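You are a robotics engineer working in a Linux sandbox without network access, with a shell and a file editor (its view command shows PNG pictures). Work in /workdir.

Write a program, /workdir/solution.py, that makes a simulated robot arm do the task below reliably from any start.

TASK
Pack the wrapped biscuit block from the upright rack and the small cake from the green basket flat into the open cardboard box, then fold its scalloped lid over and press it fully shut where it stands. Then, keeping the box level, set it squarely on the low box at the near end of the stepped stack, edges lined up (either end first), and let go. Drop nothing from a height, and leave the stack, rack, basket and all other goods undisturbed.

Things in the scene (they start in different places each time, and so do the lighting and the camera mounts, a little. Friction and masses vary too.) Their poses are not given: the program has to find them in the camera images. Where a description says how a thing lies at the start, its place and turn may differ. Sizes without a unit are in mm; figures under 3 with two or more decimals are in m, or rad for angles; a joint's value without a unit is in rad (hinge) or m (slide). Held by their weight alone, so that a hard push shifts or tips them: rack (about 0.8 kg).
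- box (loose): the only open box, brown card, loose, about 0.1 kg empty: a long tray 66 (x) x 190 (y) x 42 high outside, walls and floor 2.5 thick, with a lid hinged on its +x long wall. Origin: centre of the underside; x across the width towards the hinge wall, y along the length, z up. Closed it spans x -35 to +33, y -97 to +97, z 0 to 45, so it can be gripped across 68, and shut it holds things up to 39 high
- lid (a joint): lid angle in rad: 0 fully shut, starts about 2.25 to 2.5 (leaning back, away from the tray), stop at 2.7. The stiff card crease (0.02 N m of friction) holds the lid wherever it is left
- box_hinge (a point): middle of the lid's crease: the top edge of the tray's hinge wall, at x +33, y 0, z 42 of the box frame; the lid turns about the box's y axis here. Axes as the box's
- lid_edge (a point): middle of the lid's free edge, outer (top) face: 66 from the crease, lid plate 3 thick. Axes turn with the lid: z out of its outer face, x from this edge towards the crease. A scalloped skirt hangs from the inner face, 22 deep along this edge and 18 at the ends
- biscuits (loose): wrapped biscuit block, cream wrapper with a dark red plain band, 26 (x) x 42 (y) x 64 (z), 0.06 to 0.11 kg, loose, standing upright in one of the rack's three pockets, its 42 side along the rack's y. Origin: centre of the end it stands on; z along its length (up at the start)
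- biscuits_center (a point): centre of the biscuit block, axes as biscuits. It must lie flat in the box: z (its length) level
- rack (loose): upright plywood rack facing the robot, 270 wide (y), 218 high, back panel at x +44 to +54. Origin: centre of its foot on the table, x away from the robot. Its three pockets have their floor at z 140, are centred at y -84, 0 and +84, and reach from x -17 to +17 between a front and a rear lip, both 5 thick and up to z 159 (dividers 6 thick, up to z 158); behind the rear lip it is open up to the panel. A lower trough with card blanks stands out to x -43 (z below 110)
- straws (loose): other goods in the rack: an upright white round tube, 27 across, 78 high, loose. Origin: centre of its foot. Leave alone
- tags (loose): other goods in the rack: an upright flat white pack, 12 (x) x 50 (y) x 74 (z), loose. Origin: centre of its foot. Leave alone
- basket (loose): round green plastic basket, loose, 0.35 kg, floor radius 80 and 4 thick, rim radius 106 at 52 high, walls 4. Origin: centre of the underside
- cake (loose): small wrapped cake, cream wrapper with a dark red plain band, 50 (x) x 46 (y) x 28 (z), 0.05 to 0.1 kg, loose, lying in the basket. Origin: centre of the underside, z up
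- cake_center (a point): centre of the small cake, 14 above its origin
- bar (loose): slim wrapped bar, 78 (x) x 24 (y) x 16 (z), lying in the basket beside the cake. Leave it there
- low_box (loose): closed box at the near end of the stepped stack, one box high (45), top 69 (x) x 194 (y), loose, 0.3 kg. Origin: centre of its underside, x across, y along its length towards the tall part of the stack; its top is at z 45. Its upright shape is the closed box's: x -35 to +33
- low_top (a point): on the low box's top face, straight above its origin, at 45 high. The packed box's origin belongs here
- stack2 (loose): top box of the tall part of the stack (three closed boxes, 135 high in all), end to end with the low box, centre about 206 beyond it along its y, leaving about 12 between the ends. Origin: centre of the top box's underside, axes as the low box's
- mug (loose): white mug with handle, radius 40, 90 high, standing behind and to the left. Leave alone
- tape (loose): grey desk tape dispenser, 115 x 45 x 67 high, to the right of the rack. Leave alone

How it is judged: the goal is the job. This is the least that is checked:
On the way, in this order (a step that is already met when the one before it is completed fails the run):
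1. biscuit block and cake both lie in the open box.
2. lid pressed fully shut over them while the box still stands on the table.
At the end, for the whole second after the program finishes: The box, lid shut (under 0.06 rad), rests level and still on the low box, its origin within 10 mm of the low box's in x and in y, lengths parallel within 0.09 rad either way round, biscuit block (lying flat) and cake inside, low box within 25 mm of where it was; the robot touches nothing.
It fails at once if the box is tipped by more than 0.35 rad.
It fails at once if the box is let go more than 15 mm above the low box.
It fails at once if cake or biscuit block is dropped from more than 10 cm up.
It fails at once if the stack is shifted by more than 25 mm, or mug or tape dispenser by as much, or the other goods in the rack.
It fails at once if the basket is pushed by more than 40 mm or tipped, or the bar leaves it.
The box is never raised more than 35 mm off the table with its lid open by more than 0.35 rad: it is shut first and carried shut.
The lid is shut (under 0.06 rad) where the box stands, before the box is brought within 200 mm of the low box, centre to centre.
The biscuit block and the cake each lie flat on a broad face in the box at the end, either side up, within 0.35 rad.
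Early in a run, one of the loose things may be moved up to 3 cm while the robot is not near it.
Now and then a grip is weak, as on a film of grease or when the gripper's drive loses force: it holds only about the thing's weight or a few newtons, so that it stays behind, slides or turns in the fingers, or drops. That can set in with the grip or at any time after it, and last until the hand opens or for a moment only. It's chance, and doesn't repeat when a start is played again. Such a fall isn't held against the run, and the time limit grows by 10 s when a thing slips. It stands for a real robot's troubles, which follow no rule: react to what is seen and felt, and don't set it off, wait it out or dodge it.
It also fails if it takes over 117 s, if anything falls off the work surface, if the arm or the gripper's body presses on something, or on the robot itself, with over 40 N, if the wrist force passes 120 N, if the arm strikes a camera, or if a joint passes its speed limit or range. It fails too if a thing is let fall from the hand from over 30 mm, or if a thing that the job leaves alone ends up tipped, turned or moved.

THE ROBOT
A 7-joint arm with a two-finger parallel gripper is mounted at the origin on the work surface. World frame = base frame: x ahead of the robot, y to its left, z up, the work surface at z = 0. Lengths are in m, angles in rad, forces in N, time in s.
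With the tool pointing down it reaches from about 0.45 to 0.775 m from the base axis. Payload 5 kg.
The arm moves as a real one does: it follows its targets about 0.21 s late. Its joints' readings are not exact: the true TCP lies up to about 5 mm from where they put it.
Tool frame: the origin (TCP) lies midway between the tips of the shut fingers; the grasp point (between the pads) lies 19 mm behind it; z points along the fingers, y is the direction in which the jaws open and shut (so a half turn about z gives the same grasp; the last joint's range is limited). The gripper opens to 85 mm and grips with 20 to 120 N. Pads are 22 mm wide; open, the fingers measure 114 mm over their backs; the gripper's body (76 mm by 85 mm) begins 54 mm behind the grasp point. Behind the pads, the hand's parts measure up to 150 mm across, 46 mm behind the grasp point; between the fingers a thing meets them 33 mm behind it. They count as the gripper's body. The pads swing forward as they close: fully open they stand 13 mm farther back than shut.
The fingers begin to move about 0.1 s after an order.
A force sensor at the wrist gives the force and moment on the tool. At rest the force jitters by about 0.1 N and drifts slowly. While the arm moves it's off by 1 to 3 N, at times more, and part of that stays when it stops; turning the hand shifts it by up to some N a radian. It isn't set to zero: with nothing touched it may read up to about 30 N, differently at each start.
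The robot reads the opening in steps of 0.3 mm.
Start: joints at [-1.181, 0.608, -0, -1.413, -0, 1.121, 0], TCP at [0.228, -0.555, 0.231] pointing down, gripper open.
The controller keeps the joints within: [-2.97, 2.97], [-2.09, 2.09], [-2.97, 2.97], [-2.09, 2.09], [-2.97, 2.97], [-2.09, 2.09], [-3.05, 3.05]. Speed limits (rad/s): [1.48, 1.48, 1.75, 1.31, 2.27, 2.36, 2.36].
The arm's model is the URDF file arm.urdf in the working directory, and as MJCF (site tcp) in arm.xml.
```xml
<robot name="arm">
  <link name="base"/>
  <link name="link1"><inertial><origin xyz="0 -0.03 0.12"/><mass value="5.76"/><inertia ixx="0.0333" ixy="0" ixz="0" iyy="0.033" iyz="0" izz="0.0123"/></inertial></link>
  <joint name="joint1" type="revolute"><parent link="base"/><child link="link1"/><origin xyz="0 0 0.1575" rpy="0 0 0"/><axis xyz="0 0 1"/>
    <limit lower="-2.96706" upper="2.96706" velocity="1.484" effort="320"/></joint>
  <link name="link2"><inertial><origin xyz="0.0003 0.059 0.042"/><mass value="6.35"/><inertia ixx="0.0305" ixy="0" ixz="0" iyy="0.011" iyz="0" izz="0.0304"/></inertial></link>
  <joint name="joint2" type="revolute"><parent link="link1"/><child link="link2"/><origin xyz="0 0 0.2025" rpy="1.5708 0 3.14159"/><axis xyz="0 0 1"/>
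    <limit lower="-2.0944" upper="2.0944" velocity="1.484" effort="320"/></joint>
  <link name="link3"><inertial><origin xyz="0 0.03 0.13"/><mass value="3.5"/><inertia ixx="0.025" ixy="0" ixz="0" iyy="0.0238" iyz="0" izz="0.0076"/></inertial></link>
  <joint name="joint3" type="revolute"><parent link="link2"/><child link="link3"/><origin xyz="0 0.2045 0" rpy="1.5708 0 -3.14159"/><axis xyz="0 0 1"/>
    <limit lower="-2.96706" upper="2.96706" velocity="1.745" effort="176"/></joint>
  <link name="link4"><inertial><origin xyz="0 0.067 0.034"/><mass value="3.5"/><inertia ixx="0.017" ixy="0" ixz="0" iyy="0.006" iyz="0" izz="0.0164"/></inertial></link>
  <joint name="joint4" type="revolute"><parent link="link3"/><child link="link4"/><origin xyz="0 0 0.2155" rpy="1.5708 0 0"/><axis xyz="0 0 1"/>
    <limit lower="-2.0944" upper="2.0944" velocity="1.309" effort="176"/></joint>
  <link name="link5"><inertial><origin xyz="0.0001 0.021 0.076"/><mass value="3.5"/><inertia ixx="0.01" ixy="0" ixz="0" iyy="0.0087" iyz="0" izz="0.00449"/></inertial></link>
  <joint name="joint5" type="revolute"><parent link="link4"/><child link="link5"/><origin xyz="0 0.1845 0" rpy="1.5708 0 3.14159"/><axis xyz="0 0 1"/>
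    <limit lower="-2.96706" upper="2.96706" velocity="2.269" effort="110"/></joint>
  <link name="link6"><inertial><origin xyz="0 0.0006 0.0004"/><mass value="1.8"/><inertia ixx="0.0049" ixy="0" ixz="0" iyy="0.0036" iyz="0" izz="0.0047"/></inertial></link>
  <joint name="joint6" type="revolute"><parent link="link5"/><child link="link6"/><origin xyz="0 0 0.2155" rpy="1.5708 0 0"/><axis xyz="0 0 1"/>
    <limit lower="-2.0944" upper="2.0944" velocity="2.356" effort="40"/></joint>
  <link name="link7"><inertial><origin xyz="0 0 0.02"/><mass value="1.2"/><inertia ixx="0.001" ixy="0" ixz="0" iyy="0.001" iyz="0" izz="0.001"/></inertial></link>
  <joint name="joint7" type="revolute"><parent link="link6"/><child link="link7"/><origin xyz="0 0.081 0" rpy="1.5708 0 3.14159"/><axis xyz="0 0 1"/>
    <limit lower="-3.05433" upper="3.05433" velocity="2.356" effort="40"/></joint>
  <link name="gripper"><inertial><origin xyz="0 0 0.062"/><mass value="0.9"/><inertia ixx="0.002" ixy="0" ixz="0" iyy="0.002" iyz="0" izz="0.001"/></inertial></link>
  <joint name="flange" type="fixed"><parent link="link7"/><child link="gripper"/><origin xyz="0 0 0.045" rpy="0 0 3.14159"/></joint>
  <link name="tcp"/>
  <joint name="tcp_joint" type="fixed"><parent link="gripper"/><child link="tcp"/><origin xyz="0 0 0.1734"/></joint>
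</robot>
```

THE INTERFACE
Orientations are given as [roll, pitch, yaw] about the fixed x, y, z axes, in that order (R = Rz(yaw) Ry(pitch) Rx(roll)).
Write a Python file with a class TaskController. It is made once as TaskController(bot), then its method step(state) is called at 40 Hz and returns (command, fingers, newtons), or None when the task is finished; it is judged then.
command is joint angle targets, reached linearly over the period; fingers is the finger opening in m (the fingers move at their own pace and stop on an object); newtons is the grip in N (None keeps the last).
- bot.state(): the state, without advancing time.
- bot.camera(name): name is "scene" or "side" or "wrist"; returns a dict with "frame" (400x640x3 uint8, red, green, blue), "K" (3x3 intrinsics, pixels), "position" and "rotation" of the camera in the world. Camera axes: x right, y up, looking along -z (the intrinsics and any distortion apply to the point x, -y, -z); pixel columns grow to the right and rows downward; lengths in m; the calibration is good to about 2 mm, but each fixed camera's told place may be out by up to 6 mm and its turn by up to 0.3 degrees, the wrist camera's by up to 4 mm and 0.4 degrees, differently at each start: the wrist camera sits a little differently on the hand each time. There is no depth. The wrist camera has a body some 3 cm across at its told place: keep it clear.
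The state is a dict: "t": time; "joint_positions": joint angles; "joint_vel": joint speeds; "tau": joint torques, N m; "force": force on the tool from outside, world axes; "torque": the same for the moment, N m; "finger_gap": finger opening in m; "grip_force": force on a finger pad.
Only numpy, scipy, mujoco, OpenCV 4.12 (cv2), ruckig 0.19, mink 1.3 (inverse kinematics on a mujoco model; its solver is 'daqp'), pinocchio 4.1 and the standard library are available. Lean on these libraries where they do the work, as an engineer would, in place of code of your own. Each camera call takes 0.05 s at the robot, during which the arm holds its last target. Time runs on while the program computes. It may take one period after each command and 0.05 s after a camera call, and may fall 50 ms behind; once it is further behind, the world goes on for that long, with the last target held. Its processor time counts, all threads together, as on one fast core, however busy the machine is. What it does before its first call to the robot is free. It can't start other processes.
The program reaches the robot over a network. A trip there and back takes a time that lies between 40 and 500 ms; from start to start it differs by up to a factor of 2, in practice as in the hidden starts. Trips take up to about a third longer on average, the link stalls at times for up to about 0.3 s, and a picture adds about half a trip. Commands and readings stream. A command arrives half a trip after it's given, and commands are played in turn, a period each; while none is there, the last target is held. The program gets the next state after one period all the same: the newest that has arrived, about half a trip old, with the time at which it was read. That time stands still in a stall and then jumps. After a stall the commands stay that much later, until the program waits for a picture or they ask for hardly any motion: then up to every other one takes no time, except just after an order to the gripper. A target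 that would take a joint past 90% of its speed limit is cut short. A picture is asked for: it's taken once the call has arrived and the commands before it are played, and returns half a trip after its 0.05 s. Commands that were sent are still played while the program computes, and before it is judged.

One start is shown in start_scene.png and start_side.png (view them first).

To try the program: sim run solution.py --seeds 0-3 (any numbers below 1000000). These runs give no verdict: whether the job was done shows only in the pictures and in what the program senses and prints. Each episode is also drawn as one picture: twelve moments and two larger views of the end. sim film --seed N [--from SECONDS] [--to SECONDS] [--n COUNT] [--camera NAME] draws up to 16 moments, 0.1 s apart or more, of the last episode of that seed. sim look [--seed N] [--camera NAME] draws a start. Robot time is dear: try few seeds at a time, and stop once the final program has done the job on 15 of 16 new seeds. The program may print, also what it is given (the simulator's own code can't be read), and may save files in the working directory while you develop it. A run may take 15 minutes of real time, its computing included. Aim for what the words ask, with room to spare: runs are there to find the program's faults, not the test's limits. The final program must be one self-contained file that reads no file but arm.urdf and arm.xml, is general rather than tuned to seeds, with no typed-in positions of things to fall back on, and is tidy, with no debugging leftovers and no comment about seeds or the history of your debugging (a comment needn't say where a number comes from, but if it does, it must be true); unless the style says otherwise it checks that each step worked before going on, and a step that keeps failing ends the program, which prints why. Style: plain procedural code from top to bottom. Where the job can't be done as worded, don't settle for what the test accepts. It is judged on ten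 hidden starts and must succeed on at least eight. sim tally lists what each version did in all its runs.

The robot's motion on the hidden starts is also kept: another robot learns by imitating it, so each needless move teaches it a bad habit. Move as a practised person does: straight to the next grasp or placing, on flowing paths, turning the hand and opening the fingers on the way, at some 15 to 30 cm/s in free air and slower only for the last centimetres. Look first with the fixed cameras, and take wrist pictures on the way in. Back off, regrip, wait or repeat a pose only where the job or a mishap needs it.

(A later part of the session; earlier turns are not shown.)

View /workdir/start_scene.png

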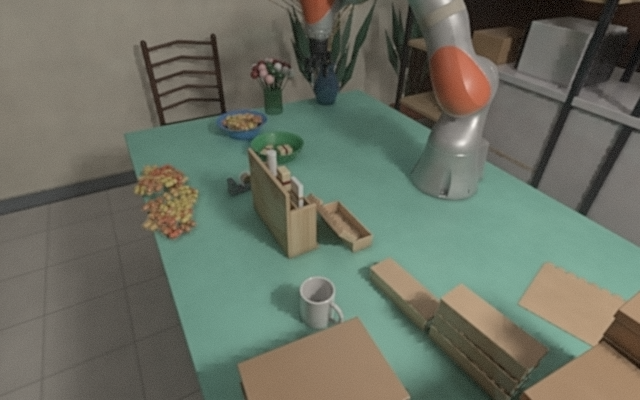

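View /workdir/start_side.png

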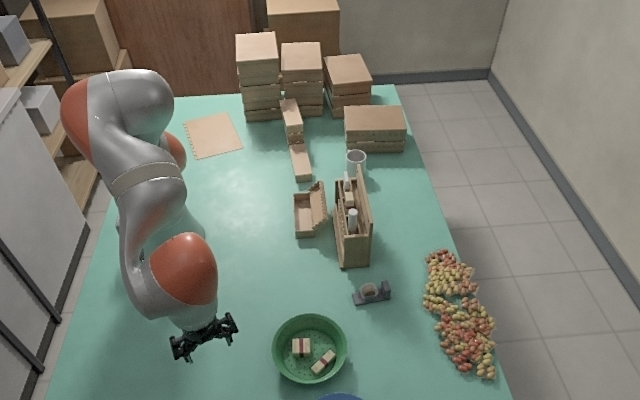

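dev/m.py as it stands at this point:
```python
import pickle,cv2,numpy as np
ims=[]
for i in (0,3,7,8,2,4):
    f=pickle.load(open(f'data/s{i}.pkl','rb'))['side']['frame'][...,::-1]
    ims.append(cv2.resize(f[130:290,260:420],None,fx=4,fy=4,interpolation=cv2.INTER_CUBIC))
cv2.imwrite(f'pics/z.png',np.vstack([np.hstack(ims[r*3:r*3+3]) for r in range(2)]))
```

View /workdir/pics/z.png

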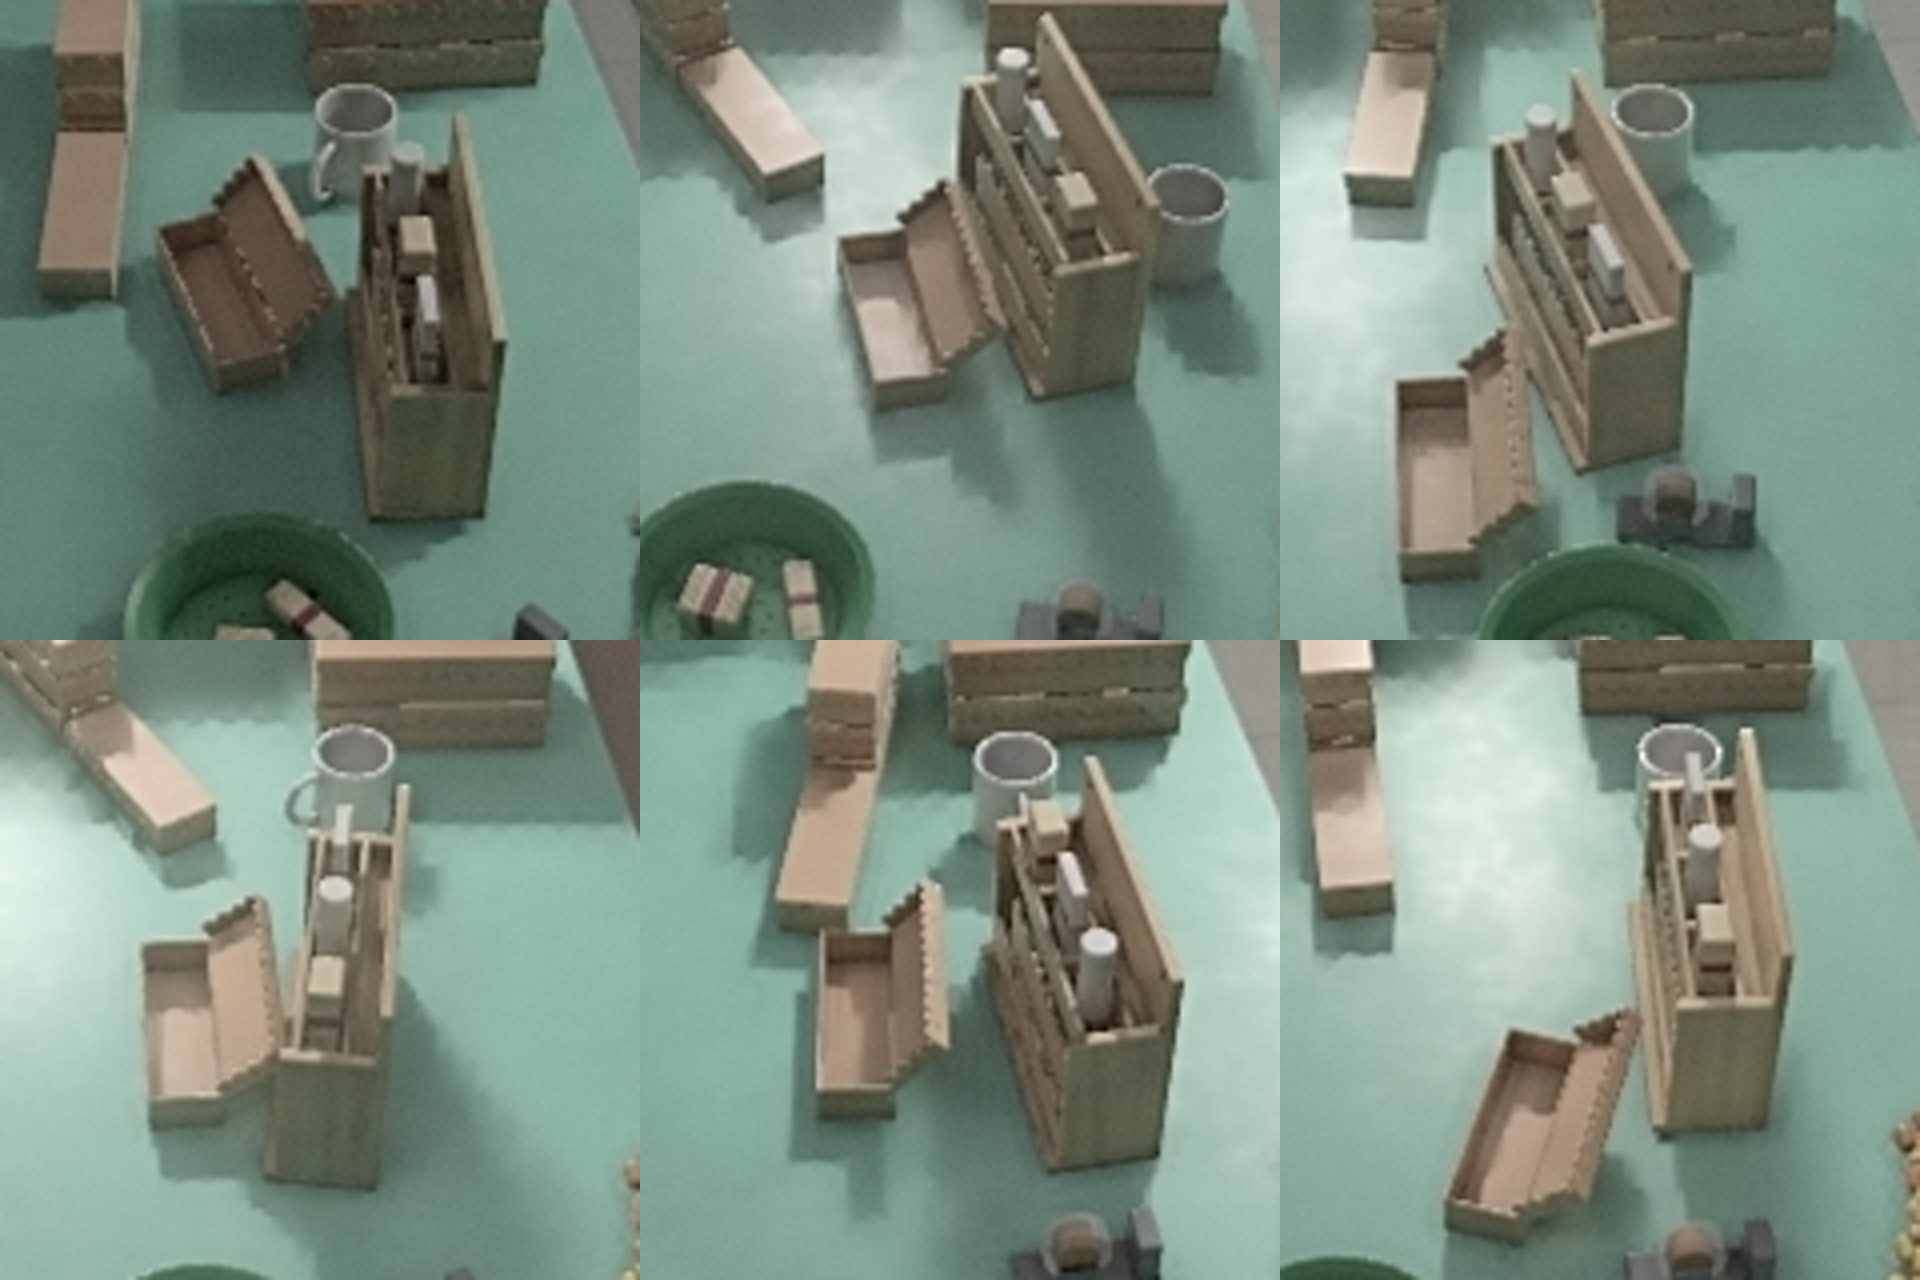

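```bash
cd /workdir; cat > dev/m.py <<'E'
import pickle,cv2,numpy as np,mujoco
from scipy.spatial.transform import Rotation as Ro
ims=[]
for i in (0,4,8):
  row=[]
  for c in('side','scene'):
    f=pickle.load(open(f'data/s{i}.pkl','rb'))[c]['frame'].astype(np.float32)
    f=cv2.GaussianBlur(f,(0,0),0.7)+8
    L=np.log(f)
    a=L[...,0]-L[...,1]; b=L[...,1]-L[...,2]
    row.append(np.hstack([np.clip(128+a*300,0,255),np.clip(64+b*400,0,255)])[:,:].astype(np.uint8))
  ims+=row
cv2.imwrite('pics/z.png',np.vstack(ims[:4]))
m=mujoco.MjModel.from_xml_path('arm.xml');d=mujoco.MjData(m)
for i in range(6):
    s=pickle.load(open(f'data/s{i}.pkl','rb'));d.qpos[:]=s['state']['joint_positions'];mujoco.mj_forward(m,d)
    R=d.site_xmat[0].reshape(3,3);p=d.site_xpos[0];w=s['wrist']
    print(R.T@(w['position']-p),Ro.from_matrix(R.T@Ro.from_euler('xyz',w['rotation']).as_matrix()).as_euler('xyz'),w['K'][0],w['K'][1])
print(R,p)
ims=[cv2.resize(np.clip(255*(pickle.load(open(f'data/s{i}.pkl','rb'))['wrist']['frame'][230:400,130:530,::-1]/255.)**0.55,0,255).astype(np.uint8),None,fx=2.4,fy=2.4,interpolation=cv2.INTER_CUBIC) for i in range(6)]
cv2.imwrite('pics/z2.png',np.vstack([np.hstack(ims[r*2:r*2+2]) for r in range(3)]))
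E
python dev/m.py
```

View /workdir/pics/z.png

View /workdir/pics/z2.png

```text
[ 0.08199191 -0.01165103 -0.14092981] [2.81679942e+00 2.38147361e-05 1.57138032e+00] [307.87093237   0.         315.99889701] [  0.         307.87093237 197.56344458]
[ 0.08198801 -0.01164459 -0.14091961] [2.81678281e+00 2.58307117e-05 1.57137411e+00] [307.87093237   0.         315.99889701] [  0.         307.87093237 197.56344458]
[ 0.08198158 -0.01165143 -0.14093178] [2.81679129e+00 2.53891369e-05 1.57138720e+00] [307.87093237   0.         315.99889701] [  0.         307.87093237 197.56344458]
[ 0.08199268 -0.01164996 -0.14092709] [2.81679142e+00 2.51552174e-05 1.57138642e+00] [307.87093237   0.         315.99889701] [  0.         307.87093237 197.56344458]
[ 0.0819818  -0.01165386 -0.14093637] [2.81679908e+00 2.15572493e-05 1.57138648e+00] [307.87093237   0.         315.99889701] [  0.         307.87093237 197.56344458]
[ 0.08198825 -0.01164758 -0.14092592] [2.81679407e+00 2.75689114e-05 1.57137493e+00] [307.87093237   0.         315.99889701] [  0.         307.87093237 197.56344458]
[[ 3.79999310e-01 -9.24986770e-01  2.32575107e-06]
 [-9.24986770e-01 -3.79999310e-01  1.23960046e-05]
 [-1.05823564e-05 -6.86176216e-06 -1.00000000e+00]] [ 0.22799662 -0.55497867  0.23131883]
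```

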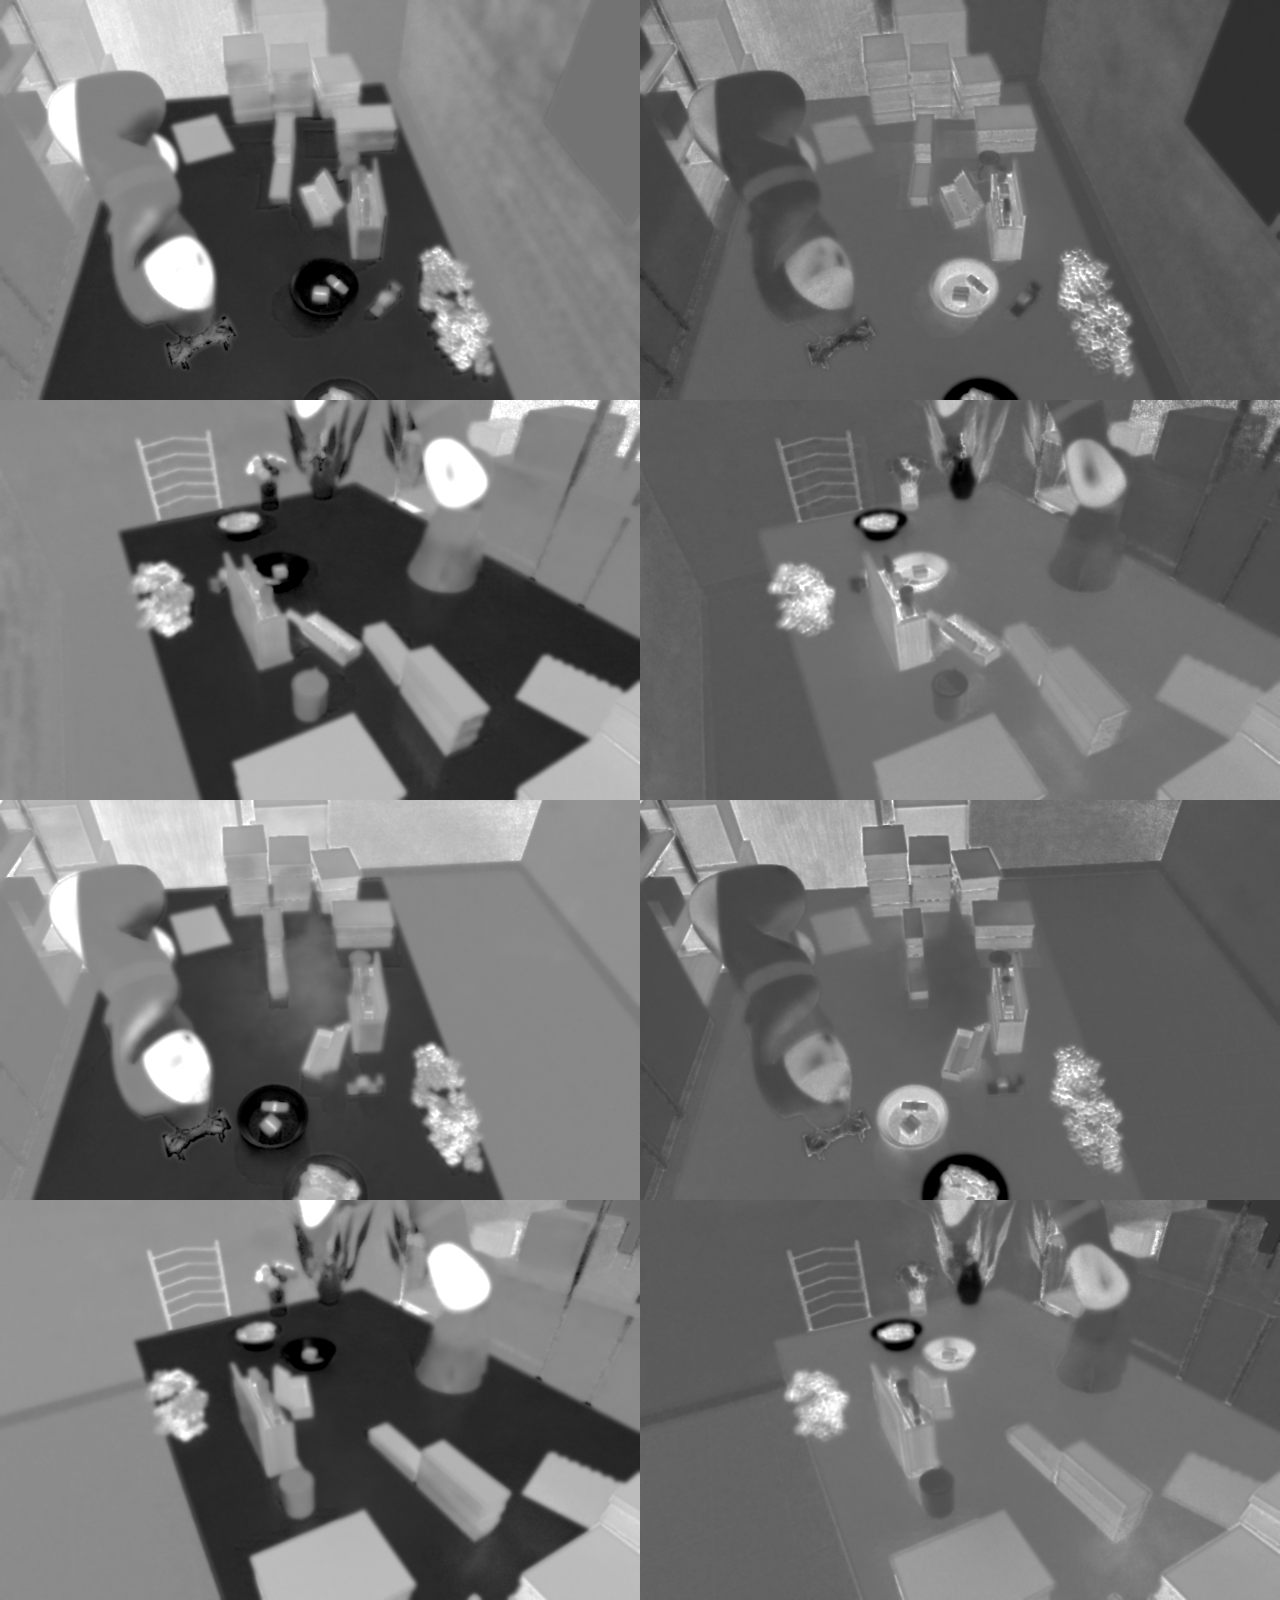

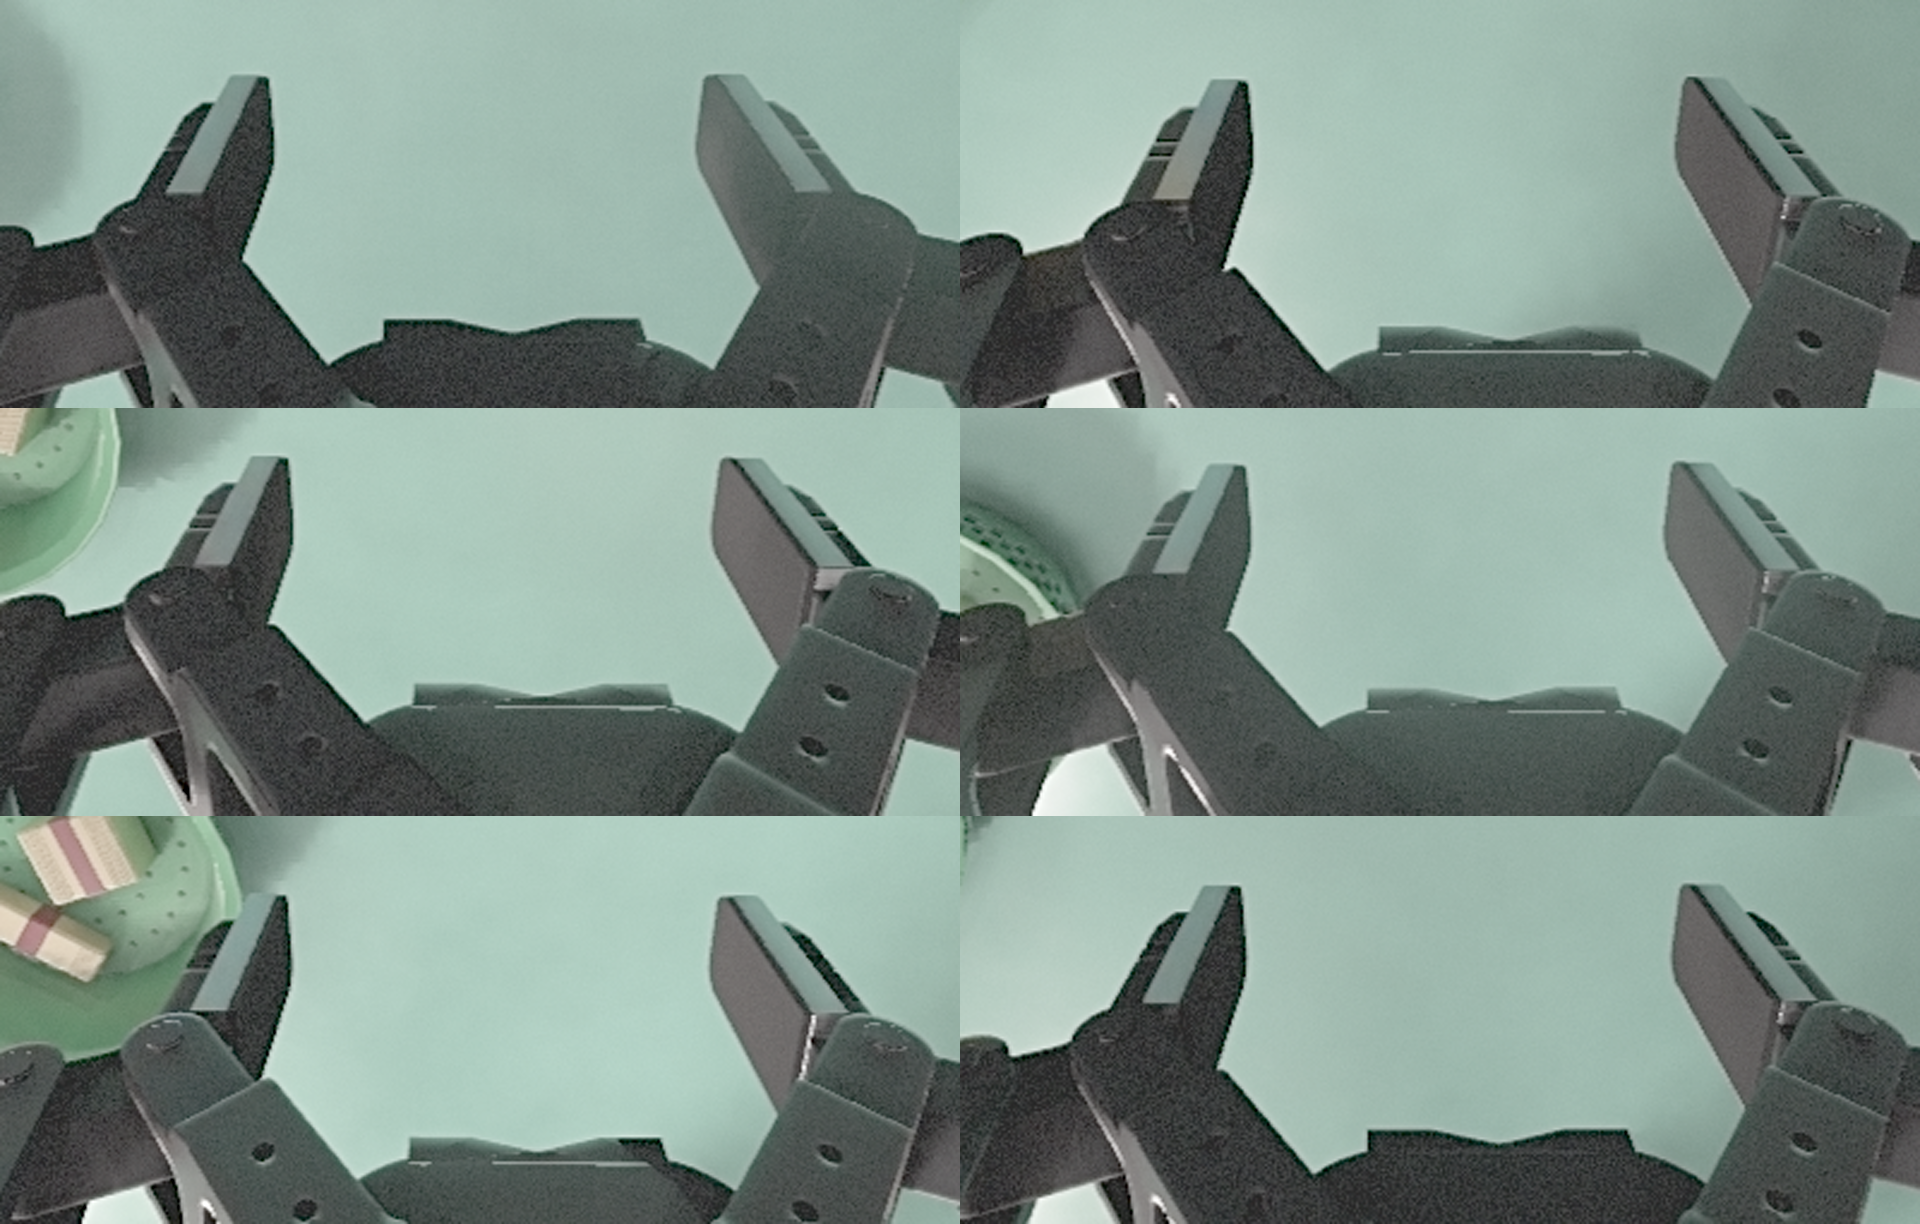

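```bash
cd /workdir; cat > dev/v0.py <<'E'
import numpy as np, cv2, itertools
from scipy.spatial.transform import Rotation
def frame(x=0,y=0,z=0,yaw=0,pitch=0,roll=0):
    T=np.eye(4);T[:3,:3]=Rotation.from_euler('xyz',[roll,pitch,yaw]).as_matrix();T[:3,3]=x,y,z;return T
def apply(T,p): return p@T[:3,:3].T+T[:3,3]
def cuboid(x0,x1,y0,y1,z0,z1,T=np.eye(4)):
    lo,hi=np.array([x0,y0,z0])/1e3,np.array([x1,y1,z1])/1e3
    return T@frame(*(lo+hi)/2),(hi-lo)/2
def edges(parts,step):
    P,D,N=[],[],[]
    for T,h in parts:
        for a in range(3):
            b,c=(a+1)%3,(a+2)%3
            n=int(round(2*h[a]/step))
            if n<1: continue
            for sb,sc in itertools.product((-1,1),repeat=2):
                p=np.zeros((n,3));p[:,a]=((np.arange(n)+.5)/n*2-1)*h[a];p[:,b]=sb*h[b];p[:,c]=sc*h[c]
                P.append(apply(T,p));D.append(np.tile(T[:3,a],(n,1)));N.append(np.tile((sb*T[:3,b]+sc*T[:3,c])/2**.5,(n,1)))
    return np.vstack(P),np.vstack(D),np.vstack(N)
def view(pic):
    T=np.eye(4);T[:3,:3]=Rotation.from_euler('xyz',pic['rotation']).as_matrix()@np.diag([1,-1,-1]);T[:3,3]=pic['position']
    rgb=pic['frame'].astype(np.float32);L=np.log(cv2.GaussianBlur(rgb,(0,0),.7)+8)
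    return dict(T=T,K=pic['K'],rgb=rgb,red=L[...,0]-L[...,1],yel=L[...,1]-L[...,2])
def project(v,p):
    c=(p-v['T'][:3,3])@v['T'][:3,:3];K=v['K']
    return c[...,:2]/np.maximum(c[...,2:],1e-3)*[K[0,0],K[1,1]]+K[:2,2]
def look(img,uv,border=0.):
    uv=uv.astype(np.float32);s=uv.shape[:-1];uv=uv.reshape(-1,s[-1],2)
    return cv2.remap(img,uv,None,cv2.INTER_LINEAR,borderValue=border).reshape(s+img.shape[2:])
def placed(pts,poses):
    c,s=np.cos(poses[:,2:3]),np.sin(poses[:,2:3])
    return np.stack([poses[:,:1]+c*pts[:,0]-s*pts[:,1],poses[:,1:2]+s*pts[:,0]+c*pts[:,1],np.broadcast_to(pts[:,2],(len(poses),len(pts)))],-1)
def grid(xs,ys,a): return np.stack(np.meshgrid(xs,ys,a,indexing='ij'),-1).reshape(-1,3)
def lidT(a): return frame(.033,0,.042,pitch=a)
def boxm(a): return [cuboid(-33,33,-95,95,0,42),cuboid(-68,0,-97,97,0,3,lidT(a)),cuboid(-68,-66,-97,97,-16,0,lidT(a))]
RACK=[cuboid(-30,54,-135,135,0,165),cuboid(44,54,-135,135,0,218)]
STACK=[cuboid(-35,33,-97,97,0,45),cuboid(-35,33,109,303,0,135)]
def score(views,masks,parts,poses,d,step):
    P,_,N=edges(parts,step);s=0
    pi,po=placed(P-N*d,poses),placed(P+N*d,poses)
    for v,m in zip(views,masks):
        i=look(m,project(v,pi),.8);o=look(m,project(v,po),.8)
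        s=s+(2*i-o-1).mean(1)
    return s/len(views)
def search(views,masks,parts,poses):
    core=np.vstack([apply(T,np.array([[0,s*h[1]*.7,0] for s in(-1,0,1)])) for T,h in parts[:2] if h.min()>.01])
    for p in core:
        for v,m in zip(views,masks):
            w=project(v,placed(p[None],poses))[:,0].round().astype(int)
            poses=poses[m[w[:,1].clip(0,399),w[:,0].clip(0,639)]>.4]
    s=score(views,masks,parts,poses,.014,.05);n=len(poses)
    poses=poses[np.argsort(-s)[:12]]
    for r,d in((1,.010),(.5,.007),(.25,.005)):
        poses=(poses[:,None]+grid(*[(-1,0,1)]*3)*[.008*r,.008*r,.07*r]).reshape(-1,3)
        s=score(views,masks,parts,poses,d,.025);poses=poses[np.argsort(-s)[:6]]
    return poses[0],s.max(),n
def draw(img,v,parts,T,col,k=1):
    P,D,N=edges(parts,.004)
    for u in project(v,apply(T,P)): cv2.circle(img,tuple(((u+.5)*k-.5).round().astype(int).tolist()),0,col,-1)
def sil(v,parts,T):
    m=np.zeros((400,640),np.uint8)
    for P,h in parts:
        cv2.fillConvexPoly(m,cv2.convexHull(project(v,apply(T@P,grid(*[(-1,1)]*3)*h)).round().astype(np.int32)),1)
    return m>0
def coarse(s):
    vs=[view(s[c]) for c in('side','scene')]
    ms=[np.clip((v['red']+.10)/.10,0,1) for v in vs]
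    G=grid(np.arange(.3,.85,.016),np.arange(-.55,.55,.016),np.arange(-.84,.85,.14))
    out={}
    for name,parts in(('rack',RACK),('stack',STACK),('box',boxm(2.37))):
        p,sc,n=search(vs,ms,parts,G);out[name]=(p,sc,n,parts)
        for v,m in zip(vs,ms): m[sil(v,parts,frame(p[0],p[1],0,p[2]))]=.6
    v=vs[0];g=((v['red']<-.25)&(v['yel']>.25)).astype(np.uint8)
    n,l,st,c=cv2.connectedComponentsWithStats(cv2.morphologyEx(g,cv2.MORPH_OPEN,np.ones((3,3))));k=1+st[1:,4].argmax()
    u=st[k,:2]+st[k,2:4]/2-.5;r=v['T'][:3,:3]@np.linalg.solve(v['K'],[*u,1]);out['basket']=v['T'][:3,3]+r*(.05-v['T'][2,3])/r[2]
    return vs,out
if __name__=='__main__':
    import pickle,time
    ims=[]
    for i in range(12):
        s=pickle.load(open(f'data/s{i}.pkl','rb'));t=time.time();vs,o=coarse(s)
        print(i,round(time.time()-t,2),*[f"{k} {o[k][0].round(3)} {o[k][1]:.2f} {o[k][2]}" for k in('rack','stack','box')],o['basket'].round(3))
        for c,v in zip(('side','scene'),vs):
            im=cv2.resize(s[c]['frame'][...,::-1],None,fx=2,fy=2)
            for k in('rack','stack','box'): p=o[k][0];draw(im,v,o[k][3],frame(p[0],p[1],0,p[2]),(0,0,255),2)
            ims.append(im[180:600,480:840] if c=='side' else im[300:720,420:1020])
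    cv2.imwrite('pics/z.png',np.vstack([np.hstack(ims[r*4:r*4+4]) for r in range(5)]))
E
python dev/v0.py
```

View /workdir/pics/z.png

```text
0 0.26 rack [ 0.696 -0.004 -0.105] -0.01 1022 stack [ 0.432  0.246 -0.14 ] 0.26 153 box [0.542 0.112 0.175] 0.08 1789 [ 0.536 -0.271  0.05 ]
1 0.29 rack [0.676 0.012 0.105] 0.00 1209 stack [0.466 0.226 0.263] -0.01 278 box [ 0.51  -0.124 -0.087] 0.16 2452 [ 0.506 -0.428  0.05 ]
2 0.29 rack [ 0.7   -0.008  0.035] 0.09 1629 stack [ 0.522  0.25  -0.262] 0.25 311 box [ 0.522  0.024 -0.122] 0.12 2130 [ 0.45 -0.38  0.05]
3 0.3 rack [0.672 0.122 0.158] 0.02 1649 stack [0.422 0.356 0.473] 0.12 321 box [0.734 0.448 0.35 ] -0.01 2624 [ 0.341 -0.216  0.05 ]
4 0.28 rack [ 0.694  0.014 -0.262] 0.06 1184 stack [0.43  0.25  0.035] 0.22 300 box [ 0.544 -0.126 -0.402] -0.03 2032 [ 0.391 -0.369  0.05 ]
5 0.3 rack [ 0.666  0.064 -0.332] 0.04 1175 stack [0.534 0.37  0.438] 0.20 545 box [0.778 0.438 0.822] 0.01 2481 [ 0.503 -0.383  0.05 ]
6 0.25 rack [ 0.704 -0.06   0.035] 0.21 1309 stack [ 0.46   0.338 -0.21 ] 0.16 198 box [ 0.502 -0.108 -0.21 ] 0.14 1749 [ 0.471 -0.38   0.05 ]
7 0.26 rack [0.576 0.042 0.158] 0.01 1753 stack [ 0.438  0.364 -0.21 ] 0.15 405 box [ 0.444 -0.088 -0.052] -0.07 2333 [ 0.565 -0.297  0.05 ]
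8 0.24 rack [ 0.628 -0.02  -0.227] 0.01 1173 stack [0.488 0.364 0.473] 0.19 329 box [ 0.502  0.012 -0.035] 0.03 2182 [ 0.517 -0.342  0.05 ]
9 0.27 rack [ 0.66   0.072 -0.385] -0.01 1258 stack [0.508 0.39  0.403] 0.17 636 box [ 0.708  0.524 -0.017] -0.01 2495 [ 0.342 -0.384  0.05 ]
10 0.3 rack [ 0.678 -0.084  0.088] -0.05 1325 stack [0.494 0.378 0.403] 0.09 360 box [ 0.51  -0.04  -0.035] 0.12 1889 [ 0.574 -0.429  0.05 ]
Traceback (most recent call last):
  File "/workdir/dev/v0.py", line 81, in <module>
    s=pickle.load(open(f'data/s{i}.pkl','rb'));t=time.time();vs,o=coarse(s)
                                                                  ~~~~~~^^^
  File "/workdir/dev/v0.py", line 74, in coarse
    n,l,st,c=cv2.connectedComponentsWithStats(cv2.morphologyEx(g,cv2.MORPH_OPEN,np.ones((3,3))));k=1+st[1:,4].argmax()
                                                                                                     ~~~~~~~~~~~~~~~^^
ValueError: attempt to get argmax of an empty sequence
```

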